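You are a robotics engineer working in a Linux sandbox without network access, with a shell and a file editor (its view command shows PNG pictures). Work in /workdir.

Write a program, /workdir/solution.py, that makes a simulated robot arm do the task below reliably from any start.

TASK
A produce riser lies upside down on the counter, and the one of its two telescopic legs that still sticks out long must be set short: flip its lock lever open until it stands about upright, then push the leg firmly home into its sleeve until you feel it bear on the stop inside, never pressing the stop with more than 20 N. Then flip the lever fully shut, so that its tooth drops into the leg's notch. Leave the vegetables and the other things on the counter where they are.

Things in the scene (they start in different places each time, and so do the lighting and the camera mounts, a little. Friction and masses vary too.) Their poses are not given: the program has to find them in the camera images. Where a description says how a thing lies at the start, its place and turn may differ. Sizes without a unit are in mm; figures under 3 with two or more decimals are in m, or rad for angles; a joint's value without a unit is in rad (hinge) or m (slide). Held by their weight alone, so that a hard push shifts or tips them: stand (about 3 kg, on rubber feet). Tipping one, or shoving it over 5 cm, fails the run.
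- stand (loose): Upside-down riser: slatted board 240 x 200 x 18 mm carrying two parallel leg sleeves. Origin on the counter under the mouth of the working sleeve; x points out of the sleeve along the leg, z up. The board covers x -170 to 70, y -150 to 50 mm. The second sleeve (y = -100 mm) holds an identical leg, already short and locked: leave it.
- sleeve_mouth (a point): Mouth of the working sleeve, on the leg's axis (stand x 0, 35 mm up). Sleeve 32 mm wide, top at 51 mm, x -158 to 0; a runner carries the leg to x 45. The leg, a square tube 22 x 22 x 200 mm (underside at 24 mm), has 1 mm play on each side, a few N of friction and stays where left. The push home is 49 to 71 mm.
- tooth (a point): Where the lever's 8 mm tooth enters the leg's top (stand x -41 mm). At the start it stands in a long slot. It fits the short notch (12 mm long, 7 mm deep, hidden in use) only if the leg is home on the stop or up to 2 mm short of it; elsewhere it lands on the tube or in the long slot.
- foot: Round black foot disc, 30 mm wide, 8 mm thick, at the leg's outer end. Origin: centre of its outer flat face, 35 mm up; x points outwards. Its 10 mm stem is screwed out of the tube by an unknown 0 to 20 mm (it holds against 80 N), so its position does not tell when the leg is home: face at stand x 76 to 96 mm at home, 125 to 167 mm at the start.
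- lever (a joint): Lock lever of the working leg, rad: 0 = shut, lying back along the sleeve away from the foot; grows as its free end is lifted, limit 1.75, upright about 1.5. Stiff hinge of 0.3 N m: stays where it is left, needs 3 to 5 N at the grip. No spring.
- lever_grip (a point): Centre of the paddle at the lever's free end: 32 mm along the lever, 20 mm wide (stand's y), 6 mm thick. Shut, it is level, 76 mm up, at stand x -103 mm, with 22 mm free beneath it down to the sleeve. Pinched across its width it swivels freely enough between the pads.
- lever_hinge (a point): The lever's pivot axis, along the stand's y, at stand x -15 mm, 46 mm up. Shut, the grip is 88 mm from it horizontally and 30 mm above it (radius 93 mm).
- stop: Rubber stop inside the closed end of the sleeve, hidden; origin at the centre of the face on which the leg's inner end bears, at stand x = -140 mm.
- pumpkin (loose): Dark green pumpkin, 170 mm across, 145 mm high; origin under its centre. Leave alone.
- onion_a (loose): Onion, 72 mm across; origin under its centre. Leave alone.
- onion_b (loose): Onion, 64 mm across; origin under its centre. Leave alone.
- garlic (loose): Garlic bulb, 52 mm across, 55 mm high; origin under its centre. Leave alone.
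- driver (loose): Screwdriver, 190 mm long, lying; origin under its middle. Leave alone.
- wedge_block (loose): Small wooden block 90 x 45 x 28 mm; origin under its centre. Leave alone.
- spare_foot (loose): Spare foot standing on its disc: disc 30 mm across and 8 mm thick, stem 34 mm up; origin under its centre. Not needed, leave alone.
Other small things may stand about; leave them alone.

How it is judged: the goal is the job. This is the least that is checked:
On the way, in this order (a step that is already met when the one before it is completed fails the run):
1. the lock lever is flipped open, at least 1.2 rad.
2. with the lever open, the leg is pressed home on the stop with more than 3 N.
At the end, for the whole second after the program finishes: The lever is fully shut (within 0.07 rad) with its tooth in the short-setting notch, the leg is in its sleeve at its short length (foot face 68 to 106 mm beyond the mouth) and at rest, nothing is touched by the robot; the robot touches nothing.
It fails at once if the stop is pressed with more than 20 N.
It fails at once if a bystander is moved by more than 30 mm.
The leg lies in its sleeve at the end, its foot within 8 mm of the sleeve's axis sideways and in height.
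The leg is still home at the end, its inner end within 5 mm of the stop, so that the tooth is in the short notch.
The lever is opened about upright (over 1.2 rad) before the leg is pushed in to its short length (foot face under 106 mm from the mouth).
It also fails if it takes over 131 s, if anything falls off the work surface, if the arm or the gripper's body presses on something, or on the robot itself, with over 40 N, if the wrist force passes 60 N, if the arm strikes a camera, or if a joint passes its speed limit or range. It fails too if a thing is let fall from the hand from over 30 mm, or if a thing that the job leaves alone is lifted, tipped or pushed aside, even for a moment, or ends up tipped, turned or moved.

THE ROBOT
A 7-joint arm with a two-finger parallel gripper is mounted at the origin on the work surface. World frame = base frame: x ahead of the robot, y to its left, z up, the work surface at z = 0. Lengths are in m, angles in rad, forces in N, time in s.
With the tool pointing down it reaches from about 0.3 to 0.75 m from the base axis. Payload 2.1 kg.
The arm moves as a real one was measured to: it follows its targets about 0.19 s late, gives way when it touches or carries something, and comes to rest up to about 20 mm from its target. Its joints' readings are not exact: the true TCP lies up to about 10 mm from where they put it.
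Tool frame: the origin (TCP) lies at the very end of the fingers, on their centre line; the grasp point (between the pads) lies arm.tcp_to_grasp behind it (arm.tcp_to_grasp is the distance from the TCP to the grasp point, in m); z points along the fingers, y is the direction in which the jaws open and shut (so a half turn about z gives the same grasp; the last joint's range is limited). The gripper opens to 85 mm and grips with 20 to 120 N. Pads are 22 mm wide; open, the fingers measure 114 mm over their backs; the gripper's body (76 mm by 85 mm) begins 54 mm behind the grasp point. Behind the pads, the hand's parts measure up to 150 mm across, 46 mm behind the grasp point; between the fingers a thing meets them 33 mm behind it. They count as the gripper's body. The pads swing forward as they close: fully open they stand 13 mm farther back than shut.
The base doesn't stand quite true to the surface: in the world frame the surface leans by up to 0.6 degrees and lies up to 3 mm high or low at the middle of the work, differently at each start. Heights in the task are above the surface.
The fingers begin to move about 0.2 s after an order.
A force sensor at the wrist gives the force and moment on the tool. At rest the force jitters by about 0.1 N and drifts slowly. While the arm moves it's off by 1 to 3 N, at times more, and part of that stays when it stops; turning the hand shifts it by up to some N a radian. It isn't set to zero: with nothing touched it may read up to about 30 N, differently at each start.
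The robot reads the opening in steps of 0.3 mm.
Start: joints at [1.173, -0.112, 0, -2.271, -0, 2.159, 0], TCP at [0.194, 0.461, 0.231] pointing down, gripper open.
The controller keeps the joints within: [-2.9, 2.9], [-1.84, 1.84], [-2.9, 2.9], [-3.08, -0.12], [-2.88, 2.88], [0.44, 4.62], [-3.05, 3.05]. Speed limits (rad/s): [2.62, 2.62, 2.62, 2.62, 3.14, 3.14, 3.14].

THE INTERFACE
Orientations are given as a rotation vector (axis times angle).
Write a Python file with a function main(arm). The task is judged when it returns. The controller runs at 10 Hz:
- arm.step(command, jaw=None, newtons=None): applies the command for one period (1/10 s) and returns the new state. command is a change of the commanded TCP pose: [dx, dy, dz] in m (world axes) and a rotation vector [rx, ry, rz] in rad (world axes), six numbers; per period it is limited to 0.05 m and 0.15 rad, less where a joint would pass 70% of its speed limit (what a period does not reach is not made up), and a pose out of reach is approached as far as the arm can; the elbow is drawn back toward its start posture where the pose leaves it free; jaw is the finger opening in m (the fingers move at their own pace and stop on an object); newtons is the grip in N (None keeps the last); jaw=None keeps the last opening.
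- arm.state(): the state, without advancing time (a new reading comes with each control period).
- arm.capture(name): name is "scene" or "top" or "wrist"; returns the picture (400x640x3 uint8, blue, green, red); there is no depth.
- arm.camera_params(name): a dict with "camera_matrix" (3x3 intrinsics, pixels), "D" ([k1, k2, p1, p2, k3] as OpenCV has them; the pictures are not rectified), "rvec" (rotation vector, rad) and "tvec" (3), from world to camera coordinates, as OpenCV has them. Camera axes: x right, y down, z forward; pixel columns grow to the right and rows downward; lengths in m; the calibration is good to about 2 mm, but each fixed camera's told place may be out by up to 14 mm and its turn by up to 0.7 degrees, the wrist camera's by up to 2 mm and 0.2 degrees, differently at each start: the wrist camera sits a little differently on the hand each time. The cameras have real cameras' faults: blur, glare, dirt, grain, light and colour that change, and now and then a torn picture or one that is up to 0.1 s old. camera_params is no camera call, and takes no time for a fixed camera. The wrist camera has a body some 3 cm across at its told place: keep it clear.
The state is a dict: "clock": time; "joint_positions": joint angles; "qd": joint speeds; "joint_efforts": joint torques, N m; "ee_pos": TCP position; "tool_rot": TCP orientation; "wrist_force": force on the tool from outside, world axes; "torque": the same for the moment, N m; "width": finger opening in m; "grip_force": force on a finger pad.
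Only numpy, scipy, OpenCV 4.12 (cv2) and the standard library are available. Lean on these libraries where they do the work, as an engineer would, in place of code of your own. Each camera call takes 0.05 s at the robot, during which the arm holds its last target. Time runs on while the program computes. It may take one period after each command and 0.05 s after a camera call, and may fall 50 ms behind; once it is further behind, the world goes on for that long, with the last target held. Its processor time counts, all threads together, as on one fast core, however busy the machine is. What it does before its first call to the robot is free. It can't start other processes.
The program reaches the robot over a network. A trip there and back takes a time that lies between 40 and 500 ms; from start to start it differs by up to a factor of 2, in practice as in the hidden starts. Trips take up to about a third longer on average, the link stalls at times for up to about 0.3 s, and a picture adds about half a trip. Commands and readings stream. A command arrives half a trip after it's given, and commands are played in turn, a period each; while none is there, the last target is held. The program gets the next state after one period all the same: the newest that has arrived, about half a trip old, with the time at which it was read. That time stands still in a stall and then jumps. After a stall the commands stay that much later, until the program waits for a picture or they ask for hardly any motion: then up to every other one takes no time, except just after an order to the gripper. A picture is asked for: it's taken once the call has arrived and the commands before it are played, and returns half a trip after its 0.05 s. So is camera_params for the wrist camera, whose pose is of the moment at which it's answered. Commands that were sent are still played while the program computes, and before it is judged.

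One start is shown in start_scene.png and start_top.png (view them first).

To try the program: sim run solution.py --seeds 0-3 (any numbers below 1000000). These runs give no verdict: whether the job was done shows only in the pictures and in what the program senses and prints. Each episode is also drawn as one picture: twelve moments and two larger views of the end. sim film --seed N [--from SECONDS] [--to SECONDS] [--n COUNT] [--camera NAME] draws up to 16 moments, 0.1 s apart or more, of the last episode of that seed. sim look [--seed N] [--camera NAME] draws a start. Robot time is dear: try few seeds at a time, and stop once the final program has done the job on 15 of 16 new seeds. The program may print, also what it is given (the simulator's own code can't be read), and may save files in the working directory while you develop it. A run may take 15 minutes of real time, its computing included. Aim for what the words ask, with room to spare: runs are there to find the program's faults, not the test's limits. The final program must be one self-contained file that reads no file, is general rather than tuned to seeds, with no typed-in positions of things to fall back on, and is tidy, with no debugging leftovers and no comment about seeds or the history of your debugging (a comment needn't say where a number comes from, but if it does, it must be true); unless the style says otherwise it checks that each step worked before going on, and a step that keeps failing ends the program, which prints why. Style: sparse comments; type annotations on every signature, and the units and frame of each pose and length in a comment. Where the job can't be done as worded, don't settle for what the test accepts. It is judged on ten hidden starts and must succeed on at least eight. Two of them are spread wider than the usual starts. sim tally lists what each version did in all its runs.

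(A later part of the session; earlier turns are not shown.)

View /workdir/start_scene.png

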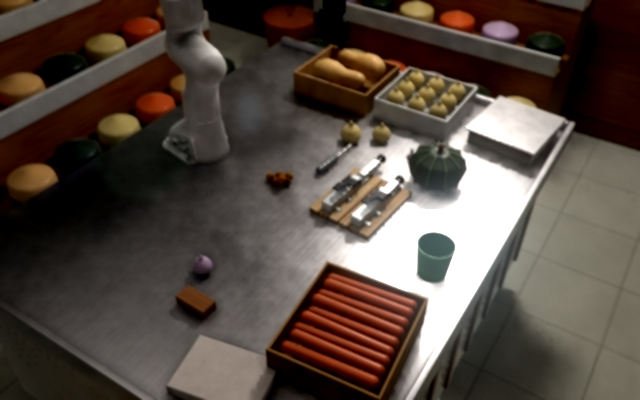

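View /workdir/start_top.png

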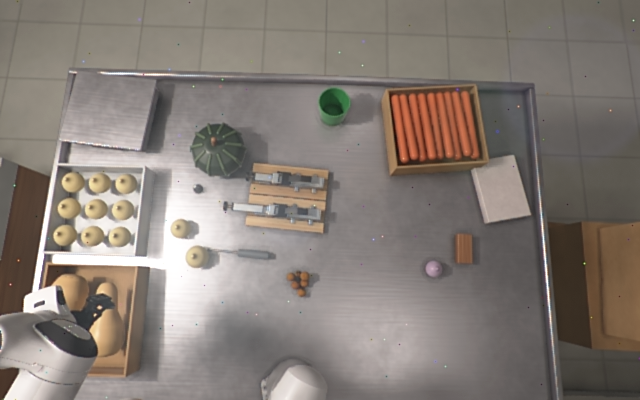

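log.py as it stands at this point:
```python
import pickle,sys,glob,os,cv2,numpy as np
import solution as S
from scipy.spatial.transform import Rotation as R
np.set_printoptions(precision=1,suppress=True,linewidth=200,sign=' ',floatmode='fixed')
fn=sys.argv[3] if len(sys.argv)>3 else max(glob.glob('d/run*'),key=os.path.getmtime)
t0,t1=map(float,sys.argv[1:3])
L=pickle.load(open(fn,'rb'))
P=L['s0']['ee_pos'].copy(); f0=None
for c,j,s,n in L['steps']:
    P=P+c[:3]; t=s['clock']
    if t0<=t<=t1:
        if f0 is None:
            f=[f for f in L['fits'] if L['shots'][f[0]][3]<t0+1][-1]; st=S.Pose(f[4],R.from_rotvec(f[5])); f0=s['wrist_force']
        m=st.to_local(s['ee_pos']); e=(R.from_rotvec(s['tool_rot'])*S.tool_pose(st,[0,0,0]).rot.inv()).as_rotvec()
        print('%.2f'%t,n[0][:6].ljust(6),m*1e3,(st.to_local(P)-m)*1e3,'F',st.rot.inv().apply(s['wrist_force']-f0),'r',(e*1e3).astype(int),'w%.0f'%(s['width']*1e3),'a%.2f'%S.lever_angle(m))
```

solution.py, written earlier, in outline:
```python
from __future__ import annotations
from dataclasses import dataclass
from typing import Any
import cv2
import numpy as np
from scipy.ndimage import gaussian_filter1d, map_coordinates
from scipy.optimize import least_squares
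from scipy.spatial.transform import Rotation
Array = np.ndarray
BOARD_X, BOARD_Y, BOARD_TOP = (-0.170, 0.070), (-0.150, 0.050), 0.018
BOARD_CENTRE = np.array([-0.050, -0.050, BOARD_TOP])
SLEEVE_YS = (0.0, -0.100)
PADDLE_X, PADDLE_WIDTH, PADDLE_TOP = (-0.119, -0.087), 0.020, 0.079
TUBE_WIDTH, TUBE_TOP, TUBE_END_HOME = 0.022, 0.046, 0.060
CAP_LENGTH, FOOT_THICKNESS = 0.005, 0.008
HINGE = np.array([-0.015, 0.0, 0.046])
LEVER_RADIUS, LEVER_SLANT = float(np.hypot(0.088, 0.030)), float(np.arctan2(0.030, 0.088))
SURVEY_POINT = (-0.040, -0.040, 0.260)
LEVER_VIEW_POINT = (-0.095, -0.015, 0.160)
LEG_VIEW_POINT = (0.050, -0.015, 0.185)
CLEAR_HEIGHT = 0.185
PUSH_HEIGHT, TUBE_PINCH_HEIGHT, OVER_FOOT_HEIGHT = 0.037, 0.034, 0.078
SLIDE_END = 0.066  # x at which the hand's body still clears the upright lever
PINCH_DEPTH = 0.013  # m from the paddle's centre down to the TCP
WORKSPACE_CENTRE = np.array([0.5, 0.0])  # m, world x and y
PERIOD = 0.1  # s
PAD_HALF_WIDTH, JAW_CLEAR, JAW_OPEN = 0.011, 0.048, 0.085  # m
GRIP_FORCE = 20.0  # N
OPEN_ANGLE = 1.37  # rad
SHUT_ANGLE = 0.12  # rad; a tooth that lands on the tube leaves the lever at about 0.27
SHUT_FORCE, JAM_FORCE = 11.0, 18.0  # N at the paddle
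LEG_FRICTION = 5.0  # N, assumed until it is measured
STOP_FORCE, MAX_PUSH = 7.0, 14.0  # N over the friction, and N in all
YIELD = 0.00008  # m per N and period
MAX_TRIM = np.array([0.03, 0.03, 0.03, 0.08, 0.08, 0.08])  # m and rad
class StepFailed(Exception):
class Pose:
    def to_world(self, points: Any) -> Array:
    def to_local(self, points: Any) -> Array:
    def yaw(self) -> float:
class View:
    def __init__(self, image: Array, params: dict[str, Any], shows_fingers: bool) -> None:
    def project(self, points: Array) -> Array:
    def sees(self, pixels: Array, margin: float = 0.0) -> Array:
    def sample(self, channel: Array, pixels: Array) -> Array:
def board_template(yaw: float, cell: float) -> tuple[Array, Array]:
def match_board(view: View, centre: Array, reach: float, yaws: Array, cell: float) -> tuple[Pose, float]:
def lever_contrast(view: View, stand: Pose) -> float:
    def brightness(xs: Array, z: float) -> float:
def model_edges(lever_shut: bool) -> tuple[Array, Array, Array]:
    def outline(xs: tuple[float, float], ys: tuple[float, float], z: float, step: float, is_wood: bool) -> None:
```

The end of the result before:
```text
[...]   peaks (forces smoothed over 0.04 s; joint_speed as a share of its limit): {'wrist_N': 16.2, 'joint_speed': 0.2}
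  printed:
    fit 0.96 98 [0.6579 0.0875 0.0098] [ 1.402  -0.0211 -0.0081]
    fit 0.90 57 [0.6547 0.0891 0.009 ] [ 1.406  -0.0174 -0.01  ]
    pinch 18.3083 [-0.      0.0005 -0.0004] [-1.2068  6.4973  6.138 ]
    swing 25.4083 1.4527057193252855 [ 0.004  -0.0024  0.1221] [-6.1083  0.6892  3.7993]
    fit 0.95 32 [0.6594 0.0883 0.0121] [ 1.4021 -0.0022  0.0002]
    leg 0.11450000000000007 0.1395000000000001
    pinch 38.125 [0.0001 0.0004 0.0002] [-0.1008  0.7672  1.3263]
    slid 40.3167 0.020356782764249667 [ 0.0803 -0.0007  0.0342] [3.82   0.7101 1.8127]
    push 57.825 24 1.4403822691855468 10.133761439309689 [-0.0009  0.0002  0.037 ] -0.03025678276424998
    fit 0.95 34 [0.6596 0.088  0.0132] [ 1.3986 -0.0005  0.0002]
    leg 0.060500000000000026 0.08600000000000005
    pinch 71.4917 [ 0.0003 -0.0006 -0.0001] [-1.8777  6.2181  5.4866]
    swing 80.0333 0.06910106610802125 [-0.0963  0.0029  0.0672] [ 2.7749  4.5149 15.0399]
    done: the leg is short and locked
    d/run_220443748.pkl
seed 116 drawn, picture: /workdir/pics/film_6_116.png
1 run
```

```bash
cd /workdir; python3 log.py 69 82 | awk 'NR%3==0'; python3 log.py 33 58 | awk 'NR%4==0'; sim film --seed 116 --from 71 --to 82 --n 6 --camera wrist; sim film --seed 122 --from 34 --to 57 --n 6 --camera scene
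```

View /workdir/pics/film_6_116.png

```text
69.23 wait   [   5.4    4.7  119.6] [ 2.9 -9.3  1.5] F [ 0.0  0.0 -0.1] r [ 0 -2  8] w48 a1.47
69.53 pinch  [   5.6    4.2  119.5] [ 2.7 -8.8  1.6] F [ 0.1 -0.1 -0.2] r [ 0 -3  8] w48 a1.48
69.83 pinch  [   5.6    4.1  119.5] [ 2.6 -8.7  1.6] F [ 0.1 -0.3 -0.2] r [ 0 -3  8] w48 a1.48
70.13 pinch  [   5.6    4.1  119.5] [ 2.6 -8.7  1.7] F [ 0.0 -0.0 -0.1] r [ 0 -3  8] w32 a1.48
70.43 pinch  [   5.7    4.1  119.5] [ 2.6 -8.7  1.6] F [-0.1 -0.0 -0.2] r [ 0 -3  8] w28 a1.48
70.72 set_ja [   5.8    4.1  119.6] [ 2.5 -8.7  1.6] F [-0.1 -0.0 -0.2] r [ 0 -3  8] w23 a1.48
71.02 wait   [   5.8    4.4  119.6] [ 2.5 -9.0  1.6] F [-1.9  6.2  5.3] r [ 0 -2  8] w19 a1.48
71.33 wait   [   5.8    4.4  119.5] [ 2.4 -9.0  1.6] F [-1.9  6.2  5.4] r [ 0 -2  8] w19 a1.48
71.63 swing_ [   5.8    4.4  119.5] [-0.7 -8.5  2.6] F [-1.9  6.1  5.3] r [ 0 -2  8] w19 a1.48
71.93 swing_ [   5.8    4.4  119.6] [-10.1  -7.0   5.0] F [-1.8  6.2  5.3] r [ 0 -2  8] w19 a1.48
72.23 swing_ [   5.6    4.3  119.6] [-19.4  -5.5   6.3] F [ 1.6  6.8  3.8] r [ 1 -2  8] w19 a1.48
72.52 swing_ [   4.9    4.2  119.8] [-28.2  -3.9   6.3] F [ 3.9  7.7  2.3] r [ 4 -1  9] w19 a1.47
72.83 swing_ [   0.0    4.4  120.3] [-32.8  -2.4   4.7] F [ 6.1  5.9  1.4] r [ 11   0  12] w19 a1.41
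73.12 swing_ [ -7.5   4.7 120.7] [-34.6  -1.3   2.1] F [ 5.9  4.0  1.8] r [ 12   2  10] w19 a1.33
73.41 swing_ [-17.6   5.0 120.4] [-33.5  -0.8  -0.8] F [ 5.4  2.3  1.3] r [ 12   6   6] w19 a1.21
73.73 swing_ [-26.7   5.1 119.1] [-32.9  -0.5  -3.9] F [ 5.0  2.1  2.7] r [ 12   4   3] w19 a1.11
74.02 swing_ [-34.7   5.3 117.2] [-33.1  -0.2  -7.2] F [ 4.8  1.7  3.3] r [ 12   0   2] w19 a1.01
74.33 swing_ [-43.7   5.5 114.2] [-31.6  -0.1 -10.0] F [ 4.7  1.9  4.5] r [11 -2  3] w19 a0.90
74.62 swing_ [-51.9   5.6 110.5] [-30.3   0.1 -12.8] F [ 3.9  2.2  4.9] r [10 -3  3] w19 a0.80
74.90 swing_ [-59.4   5.8 106.2] [-29.0   0.2 -15.7] F [ 3.8  1.1  4.5] r [ 7 -5  3] w19 a0.70
75.22 swing_ [-66.4   5.9 101.4] [-27.3   0.1 -18.9] F [ 4.2  0.1  3.7] r [ 4 -9  5] w19 a0.60
75.52 swing_ [-72.0   6.0  96.8] [-25.9  -0.2 -23.0] F [ 4.3 -0.6  4.2] r [  1 -13   7] w19 a0.51
75.83 swing_ [-79.2   6.0  89.7] [-20.4  -0.4 -20.3] F [ 3.3 -0.6  4.9] r [-1 -9  7] w19 a0.39
76.10 swing_ [-84.8   6.1  82.8] [-15.7  -0.7 -15.4] F [ 2.5 -0.5  4.9] r [-4 -4  7] w19 a0.29
76.42 swing_ [-87.2   6.2  79.2] [-14.0  -0.9 -13.9] F [ 2.3 -0.7  5.3] r [-5 -1  7] w19 a0.24
76.73 swing_ [-88.3   6.2  77.6] [-13.8  -1.2 -14.2] F [ 2.5 -0.6  5.4] r [-5  0  7] w19 a0.22
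77.01 swing_ [-89.6   6.2  75.5] [-13.3  -1.4 -14.2] F [ 2.7 -0.6  4.6] r [-5  0  8] w19 a0.19
77.32 swing_ [-90.9   6.2  73.4] [-12.5  -1.5 -14.2] F [ 2.8 -0.3  5.3] r [-5  1  8] w19 a0.16
77.63 swing_ [-92.2   6.1  71.1] [-11.8  -1.6 -14.0] F [ 2.2  0.1  5.2] r [-5  2  8] w19 a0.13
77.93 swing_ [-93.3   6.2  68.9] [-11.1  -1.6 -14.0] F [ 2.3  0.3  4.9] r [-5  4  8] w19 a0.10
78.22 swing_ [-94.3   6.1  66.7] [-10.5  -1.5 -14.0] F [ 3.2  0.8  5.0] r [-5  4  8] w19 a0.07
78.53 swing_ [-95.3   6.1  64.5] [ -9.7  -1.4 -14.0] F [ 2.0  0.7  5.1] r [-5  3  9] w19 a0.04
78.82 swing_ [-95.5   6.1  64.0] [ -9.9  -1.2 -15.7] F [ 2.6  1.9  7.7] r [-5  3  9] w19 a0.04
79.13 swing_ [-95.5   6.1  63.9] [-10.2  -0.7 -17.8] F [ 2.6  2.7  9.6] r [-5  2  9] w19 a0.04
79.43 swing_ [-95.6   6.1  63.8] [-10.6  -0.1 -19.8] F [  2.7   3.6  11.9] r [-4  2  9] w19 a0.04
79.73 wait   [-95.6   6.0  63.7] [-10.5  -0.1 -19.6] F [  2.8   4.4  14.1] r [-3  2  9] w19 a0.03
80.03 wait   [-95.6   6.0  63.6] [-10.6  -0.1 -19.6] F [  2.9   4.8  15.0] r [-2  2  9] w19 a0.03
80.33 wait   [-95.6   6.1  63.6] [ 0.0 -0.0  0.0] F [  2.8   4.8  15.1] r [-2  2  9] w19 a0.03
80.62 wait   [-95.3   6.3  63.7] [-0.3 -0.3 -0.1] F [-0.1 -0.1 -0.1] r [-2  2  9] w29 a0.04
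80.93 wait   [-95.5   7.3  62.9] [-0.1 -1.2  0.8] F [-0.2 -0.1 -0.1] r [-2  4  9] w48 a0.03
81.23 move   [-95.5   7.3  62.9] [-0.1 -1.1  8.6] F [-0.2  0.1 -0.3] r [-2  4  9] w48 a0.03
81.53 move   [-95.5   7.3  62.9] [ 0.2 -0.4 44.4] F [-0.2  0.1 -0.1] r [-2  4  9] w48 a0.03
81.82 move   [-95.0   5.1  68.4] [  0.1   2.6  83.6] F [-0.3 -0.2 -0.7] r [-2 -4  9] w48 a0.09
33.33 move   [ 102.8    0.5   77.6] [  0.5  -5.9 -10.3] F [-0.2  0.1 -0.0] r [ 9  3  0] w48 a2.45
33.73 move   [102.5  -0.9  73.8] [ -0.1  -4.3 -28.1] F [-0.2 -0.3  0.6] r [ 7  0 -1] w48 a2.48
34.13 move   [102.3  -1.4  49.4] [ -0.8  -3.0 -10.4] F [ 0.1  0.3 -0.1] r [ 5  0 -2] w48 a2.67
34.53 move   [101.9  -1.1  38.0] [-1.1 -2.8  1.1] F [-0.4  0.1 -0.3] r [ 3  1 -1] w48 a2.77
34.92 settle [101.9  -1.4  38.0] [-1.7 -1.8 -1.6] F [-0.5  0.0 -0.2] r [ 3  0 -1] w48 a2.77
35.32 settle [101.3  -0.7  36.4] [-1.7 -2.0 -1.0] F [-0.0  0.0 -0.2] r [ 2  0 -1] w48 a2.78
35.73 wait   [ 100.7    0.1   34.8] [-1.1 -2.9  0.2] F [-0.6 -0.2 -0.0] r [ 1  0 -1] w48 a2.80
36.13 pinch  [ 100.6    0.3   34.4] [-1.0 -3.1  0.6] F [-0.6 -0.0 -0.2] r [ 0  0 -1] w48 a2.80
36.42 pinch  [ 100.5    0.3   34.4] [-1.0 -3.0  0.6] F [-0.6 -0.1 -0.2] r [ 0  0 -1] w48 a2.80
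36.93 pinch  [ 100.5    0.3   34.4] [-0.9 -3.1  0.6] F [-0.6 -0.1 -0.1] r [ 0  0 -1] w33 a2.80
37.33 set_ja [ 100.5    0.3   34.4] [-0.9 -3.1  0.6] F [-0.6 -0.2 -0.4] r [ 0  0 -1] w27 a2.80
37.73 wait   [ 100.6    0.4   34.2] [-1.0 -3.2  0.8] F [-0.8  0.9  1.6] r [ 0  0 -1] w21 a2.80
38.12 wait   [ 100.6    0.4   34.2] [-1.0 -3.2  0.8] F [-0.7  0.7  1.2] r [ 0  0 -1] w21 a2.80
38.53 slide_ [ 100.6    0.4   34.2] [-8.5 -2.9  1.2] F [-0.8  0.6  1.2] r [ 0  0 -1] w21 a2.80
38.90 slide_ [ 100.2    0.0   34.2] [-18.1  -2.3   1.7] F [ 1.1  0.9  2.1] r [ 0  0 -1] w21 a2.80
39.33 slide_ [95.6 -1.3 34.0] [-23.5  -0.6   2.6] F [ 2.4  1.8  3.1] r [-3 -4 -6] w21 a2.80
39.73 slide_ [87.7 -1.1 34.1] [-22.6  -0.1   3.6] F [ 2.6  0.5  2.6] r [ -5  -7 -15] w21 a2.80
40.13 slide_ [81.4 -0.8 34.2] [-16.3  -0.2   4.3] F [ 3.4  0.9  2.0] r [ -5  -9 -19] w21 a2.80
40.52 wait   [80.2 -0.7 34.2] [ 0.1  0.0 -0.0] F [ 3.2  0.2  1.2] r [ -4  -9 -18] w21 a2.80
40.92 wait   [80.4 -0.2 33.9] [-0.1 -0.5  0.3] F [-0.3 -0.2 -0.2] r [ -5  -9 -17] w31 a2.80
41.32 wait   [ 80.2   0.5  33.3] [ 0.1 -1.2  1.0] F [-0.1 -0.2  0.0] r [ -5  -7 -17] w48 a2.81
41.73 move   [ 80.2   0.5  33.3] [ 0.1 -1.2 40.5] F [-0.1 -0.1 -0.0] r [ -5  -7 -17] w48 a2.81
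42.09 move   [81.9 -3.1 44.6] [-1.6  2.4 33.4] F [ 0.1 -0.3 -0.9] r [ -1 -21 -17] w48 a2.69
42.53 move   [82.8 -4.8 72.9] [-0.2  4.2  5.1] F [-0.1 -0.3  0.0] r [  0 -30 -17] w48 a2.43
42.92 move   [83.0 -4.5 72.8] [ 40.8   4.3   5.2] F [-0.4 -0.2 -0.2] r [  0 -29 -17] w48 a2.43
43.33 move   [ 109.2    4.1   75.9] [33.9 -4.1  2.1] F [-0.4  0.2  0.8] r [  1 -26   0] w0 a2.48
43.63 move   [ 140.0    6.8   76.6] [ 3.2 -6.8  1.4] F [ 0.2 -0.0 -0.3] r [  3 -25   2] w0 a2.54
44.12 settle [ 144.0    4.7   75.0] [-1.2 -8.0  5.1] F [-0.1  0.1 -0.1] r [  3 -25   2] w0 a2.55
44.52 settle [ 144.3    3.9   77.3] [-1.8 -8.9  3.3] F [ 0.0  0.1  0.2] r [ -1 -13   2] w0 a2.54
44.92 wait   [ 144.4    1.3   77.9] [-2.4 -7.1  2.5] F [-0.3  0.0 -0.4] r [-4 -5  0] w0 a2.54
45.33 move   [143.5  -0.6  77.5] [-1.8 -5.0  0.9] F [-0.1 -0.0 -0.4] r [-5 -3 -1] w0 a2.54
45.72 move   [143.4  -0.7  77.2] [ -1.8  -4.5 -12.7] F [-0.1 -0.1 -0.3] r [-5 -3 -1] w0 a2.54
46.11 move   [ 141.2    1.6   68.3] [  1.0  -7.1 -21.1] F [-0.2 -0.2 -0.1] r [-9  8 -2] w0 a2.59
46.52 move   [ 139.2    4.7   50.6] [  5.1 -13.0 -11.1] F [-0.8  0.1  0.1] r [-14  22  -3] w0 a2.70
46.93 move   [ 140.8    1.8   38.6] [  4.9 -11.2   0.8] F [-0.2  0.3 -0.2] r [-10  11  -3] w0 a2.78
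47.33 settle [142.2  -1.0  38.4] [ 3.9 -8.0  0.5] F [-0.2 -0.2 -0.1] r [-7  1 -3] w0 a2.78
47.73 wait   [142.6  -1.9  38.6] [ 3.5 -7.1  0.2] F [-0.3 -0.3 -0.0] r [-6 -2 -3] w0 a2.78
48.13 press_ [142.7  -2.0  38.3] [-1.3 -5.6 -0.4] F [-0.5 -0.2 -0.2] r [-6 -2 -3] w0 a2.78
48.53 press_ [140.0  -3.7  37.8] [-3.4 -2.6 -0.3] F [-0.1 -0.2  0.0] r [-5 -3 -7] w0 a2.78
48.93 press_ [136.1  -5.5  36.7] [-4.3  1.9  0.5] F [-0.0 -0.1 -0.1] r [ -5  -4 -13] w0 a2.79
49.33 press_ [131.9  -5.3  32.8] [-5.0  4.2  6.1] F [-0.1  0.1  0.2] r [ -5  -3 -15] w0 a-3.47
49.73 press_ [130.1  -5.4  31.3] [-8.0  6.9 10.6] F [ 1.3 -0.2 -0.2] r [-3 -5 -7] w0 a-3.46
50.13 press_ [125.7  -3.1  31.5] [-8.3  6.5 13.0] F [ 1.1 -0.3 -1.7] r [ 0 -2 -1] w0 a-3.46
50.52 press_ [120.9  -0.8  33.9] [-8.4  4.7 12.5] F [ 1.1 -0.2 -0.9] r [ 0  1  0] w0 a2.81
50.93 press_ [ 116.1    0.2   36.5] [-8.3  3.7 10.4] F [ 1.1 -0.3 -1.3] r [ 0  1  0] w0 a2.79
51.33 press_ [ 112.1    0.6   37.0] [-9.1  2.9  9.6] F [ 1.3 -0.3 -1.1] r [ 1  1  0] w0 a2.78
51.73 press_ [ 107.2    0.5   36.9] [-7.3  2.8  9.8] F [ 1.1  0.1 -1.4] r [ 1  1  0] w0 a2.78
52.12 press_ [ 103.4    0.4   37.0] [-5.8  2.7  9.8] F [ 1.0 -0.0 -1.3] r [ 1  1  0] w0 a2.78
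52.53 press_ [ 101.3    0.4   36.9] [-6.2  2.4  9.8] F [ 1.0  0.1 -1.3] r [ 1  0  0] w0 a2.78
52.93 press_ [ 99.0   0.3  36.9] [-6.2  2.4  9.9] F [ 1.0  0.1 -1.4] r [ 1  0  0] w0 a2.78
53.33 press_ [ 96.7   0.2  36.9] [-6.4  2.4  9.9] F [ 0.9  0.3 -1.0] r [ 1  0  0] w0 a2.78
53.73 press_ [ 95.7   0.2  36.9] [-7.8  2.4  9.9] F [ 1.8  0.1 -1.3] r [ 1  0  0] w0 a2.78
54.12 press_ [ 95.7   0.1  37.0] [-10.1   2.3   9.9] F [ 2.7  0.0 -1.2] r [ 3 -2  0] w0 a2.78
54.53 press_ [ 95.6   0.1  37.0] [-12.5   2.3   9.9] F [ 3.8 -0.0 -1.3] r [ 4 -3  0] w0 a2.78
54.93 press_ [ 95.6   0.2  37.0] [-14.8   2.2   9.9] F [ 5.0 -0.2 -1.7] r [ 5 -3  0] w0 a2.78
55.33 press_ [ 95.5   0.1  37.0] [-17.1   2.2   9.9] F [ 5.7 -0.2 -1.8] r [ 6 -3  0] w0 a2.78
55.73 press_ [ 95.4   0.2  37.0] [-19.5   2.0   9.9] F [ 6.5 -0.3 -1.9] r [ 6 -3  0] w0 a2.78
56.11 press_ [ 95.3   0.2  37.0] [-21.8   1.9  10.0] F [ 7.5 -0.4 -2.0] r [ 6 -2  0] w0 a2.78
56.53 press_ [ 95.3   0.2  37.0] [-24.1   1.8   9.9] F [ 8.3 -0.5 -2.2] r [ 6 -2  0] w0 a2.78
56.93 press_ [ 95.2   0.2  37.0] [-26.4   1.7   9.9] F [ 9.0 -0.3 -2.3] r [ 6 -2  0] w0 a2.78
57.33 wait   [ 95.1   0.3  36.9] [-26.3   1.6  10.0] F [ 9.8 -0.3 -2.3] r [ 6 -2  0] w0 a2.78
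57.73 wait   [ 95.1   0.2  37.0] [-26.4   1.7   9.9] F [ 9.9 -0.3 -2.5] r [ 6 -2  0] w0 a2.78
picture: /workdir/pics/part_0_116.png
picture: /workdir/pics/part_1_122.png
```

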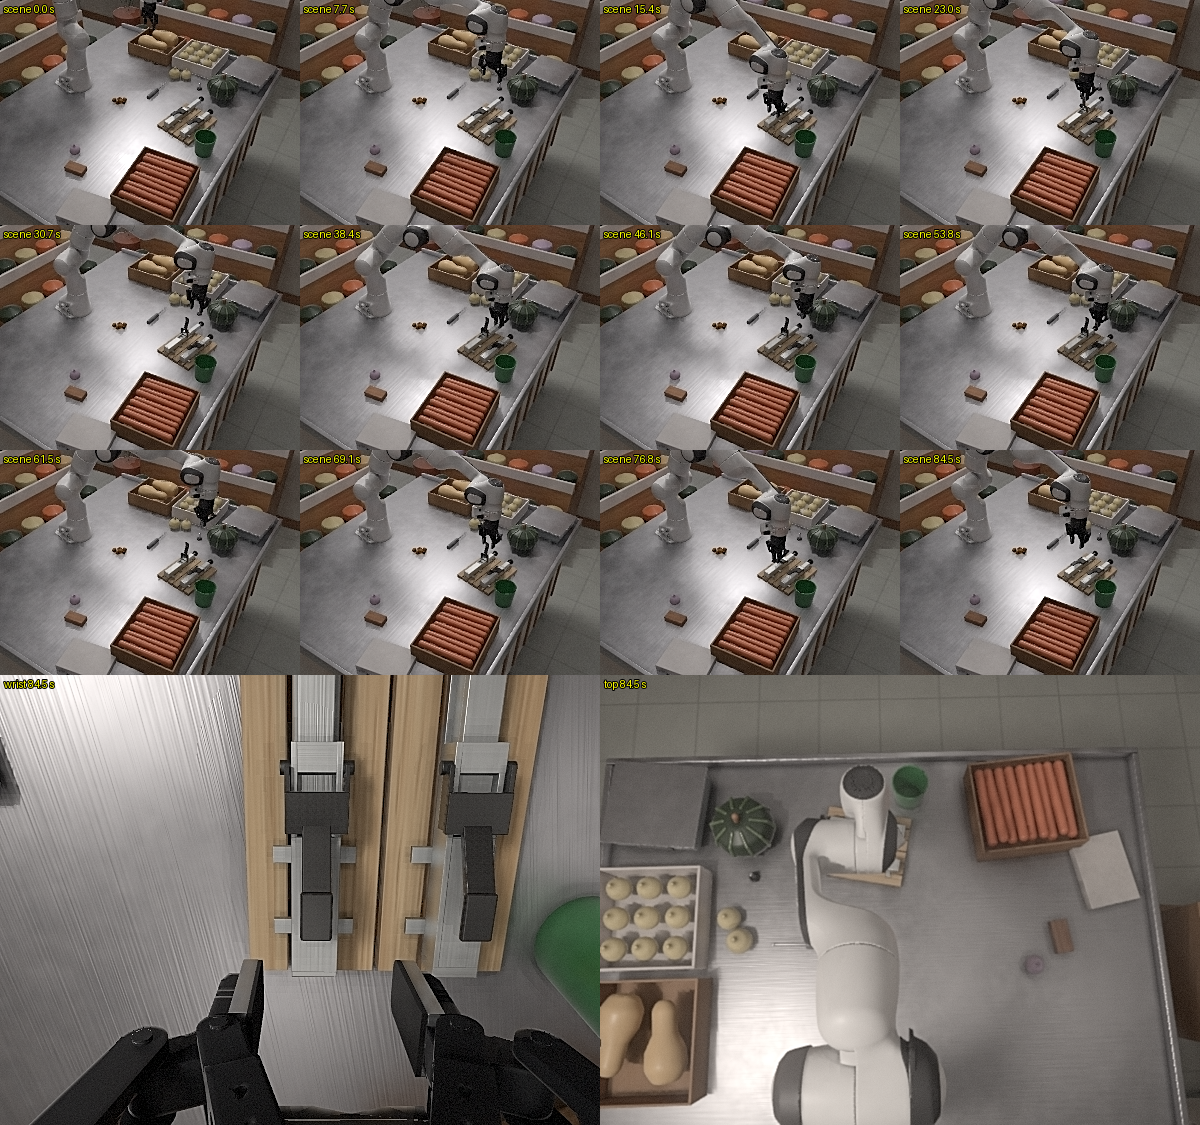

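```bash
cd /workdir; cat > a4.py <<'E'
import pickle,sys,cv2,numpy as np
import solution as S
from scipy.spatial.transform import Rotation as R
out=[]
for fn in sys.argv[1:]:
  L=pickle.load(open(fn,'rb'))
  for k,shut,gp,gr,p,r in L['fits']:
    if shut: continue
    n,im,c,t=L['shots'][k]; v=S.View(im,c,True); st=S.Pose(p,R.from_rotvec(r)); o=cv2.resize(v.image,None,fx=3,fy=3,interpolation=cv2.INTER_CUBIC)
    for a in (1.2,1.3,1.4,1.5,1.6):
        e=v.project(st.to_world(S.HINGE+R.from_euler('y',a).apply([[-.104,-.02,.027],[-.104,-.011,.027]])))*3+1
        cv2.line(o,*[tuple(np.round(q).astype(int).tolist()) for q in e],(0,0,255)); cv2.putText(o,str(a),tuple(np.round(e[0]).astype(int).tolist()),0,.5,(0,0,255))
    out.append(o[700:1200,800:1150])
cv2.imwrite('m.png',np.hstack(out))
E
python3 a4.py d/run_220316499.pkl d/run_220443748.pkl
```

View /workdir/m.png

View /workdir/pics/part_1_122.png

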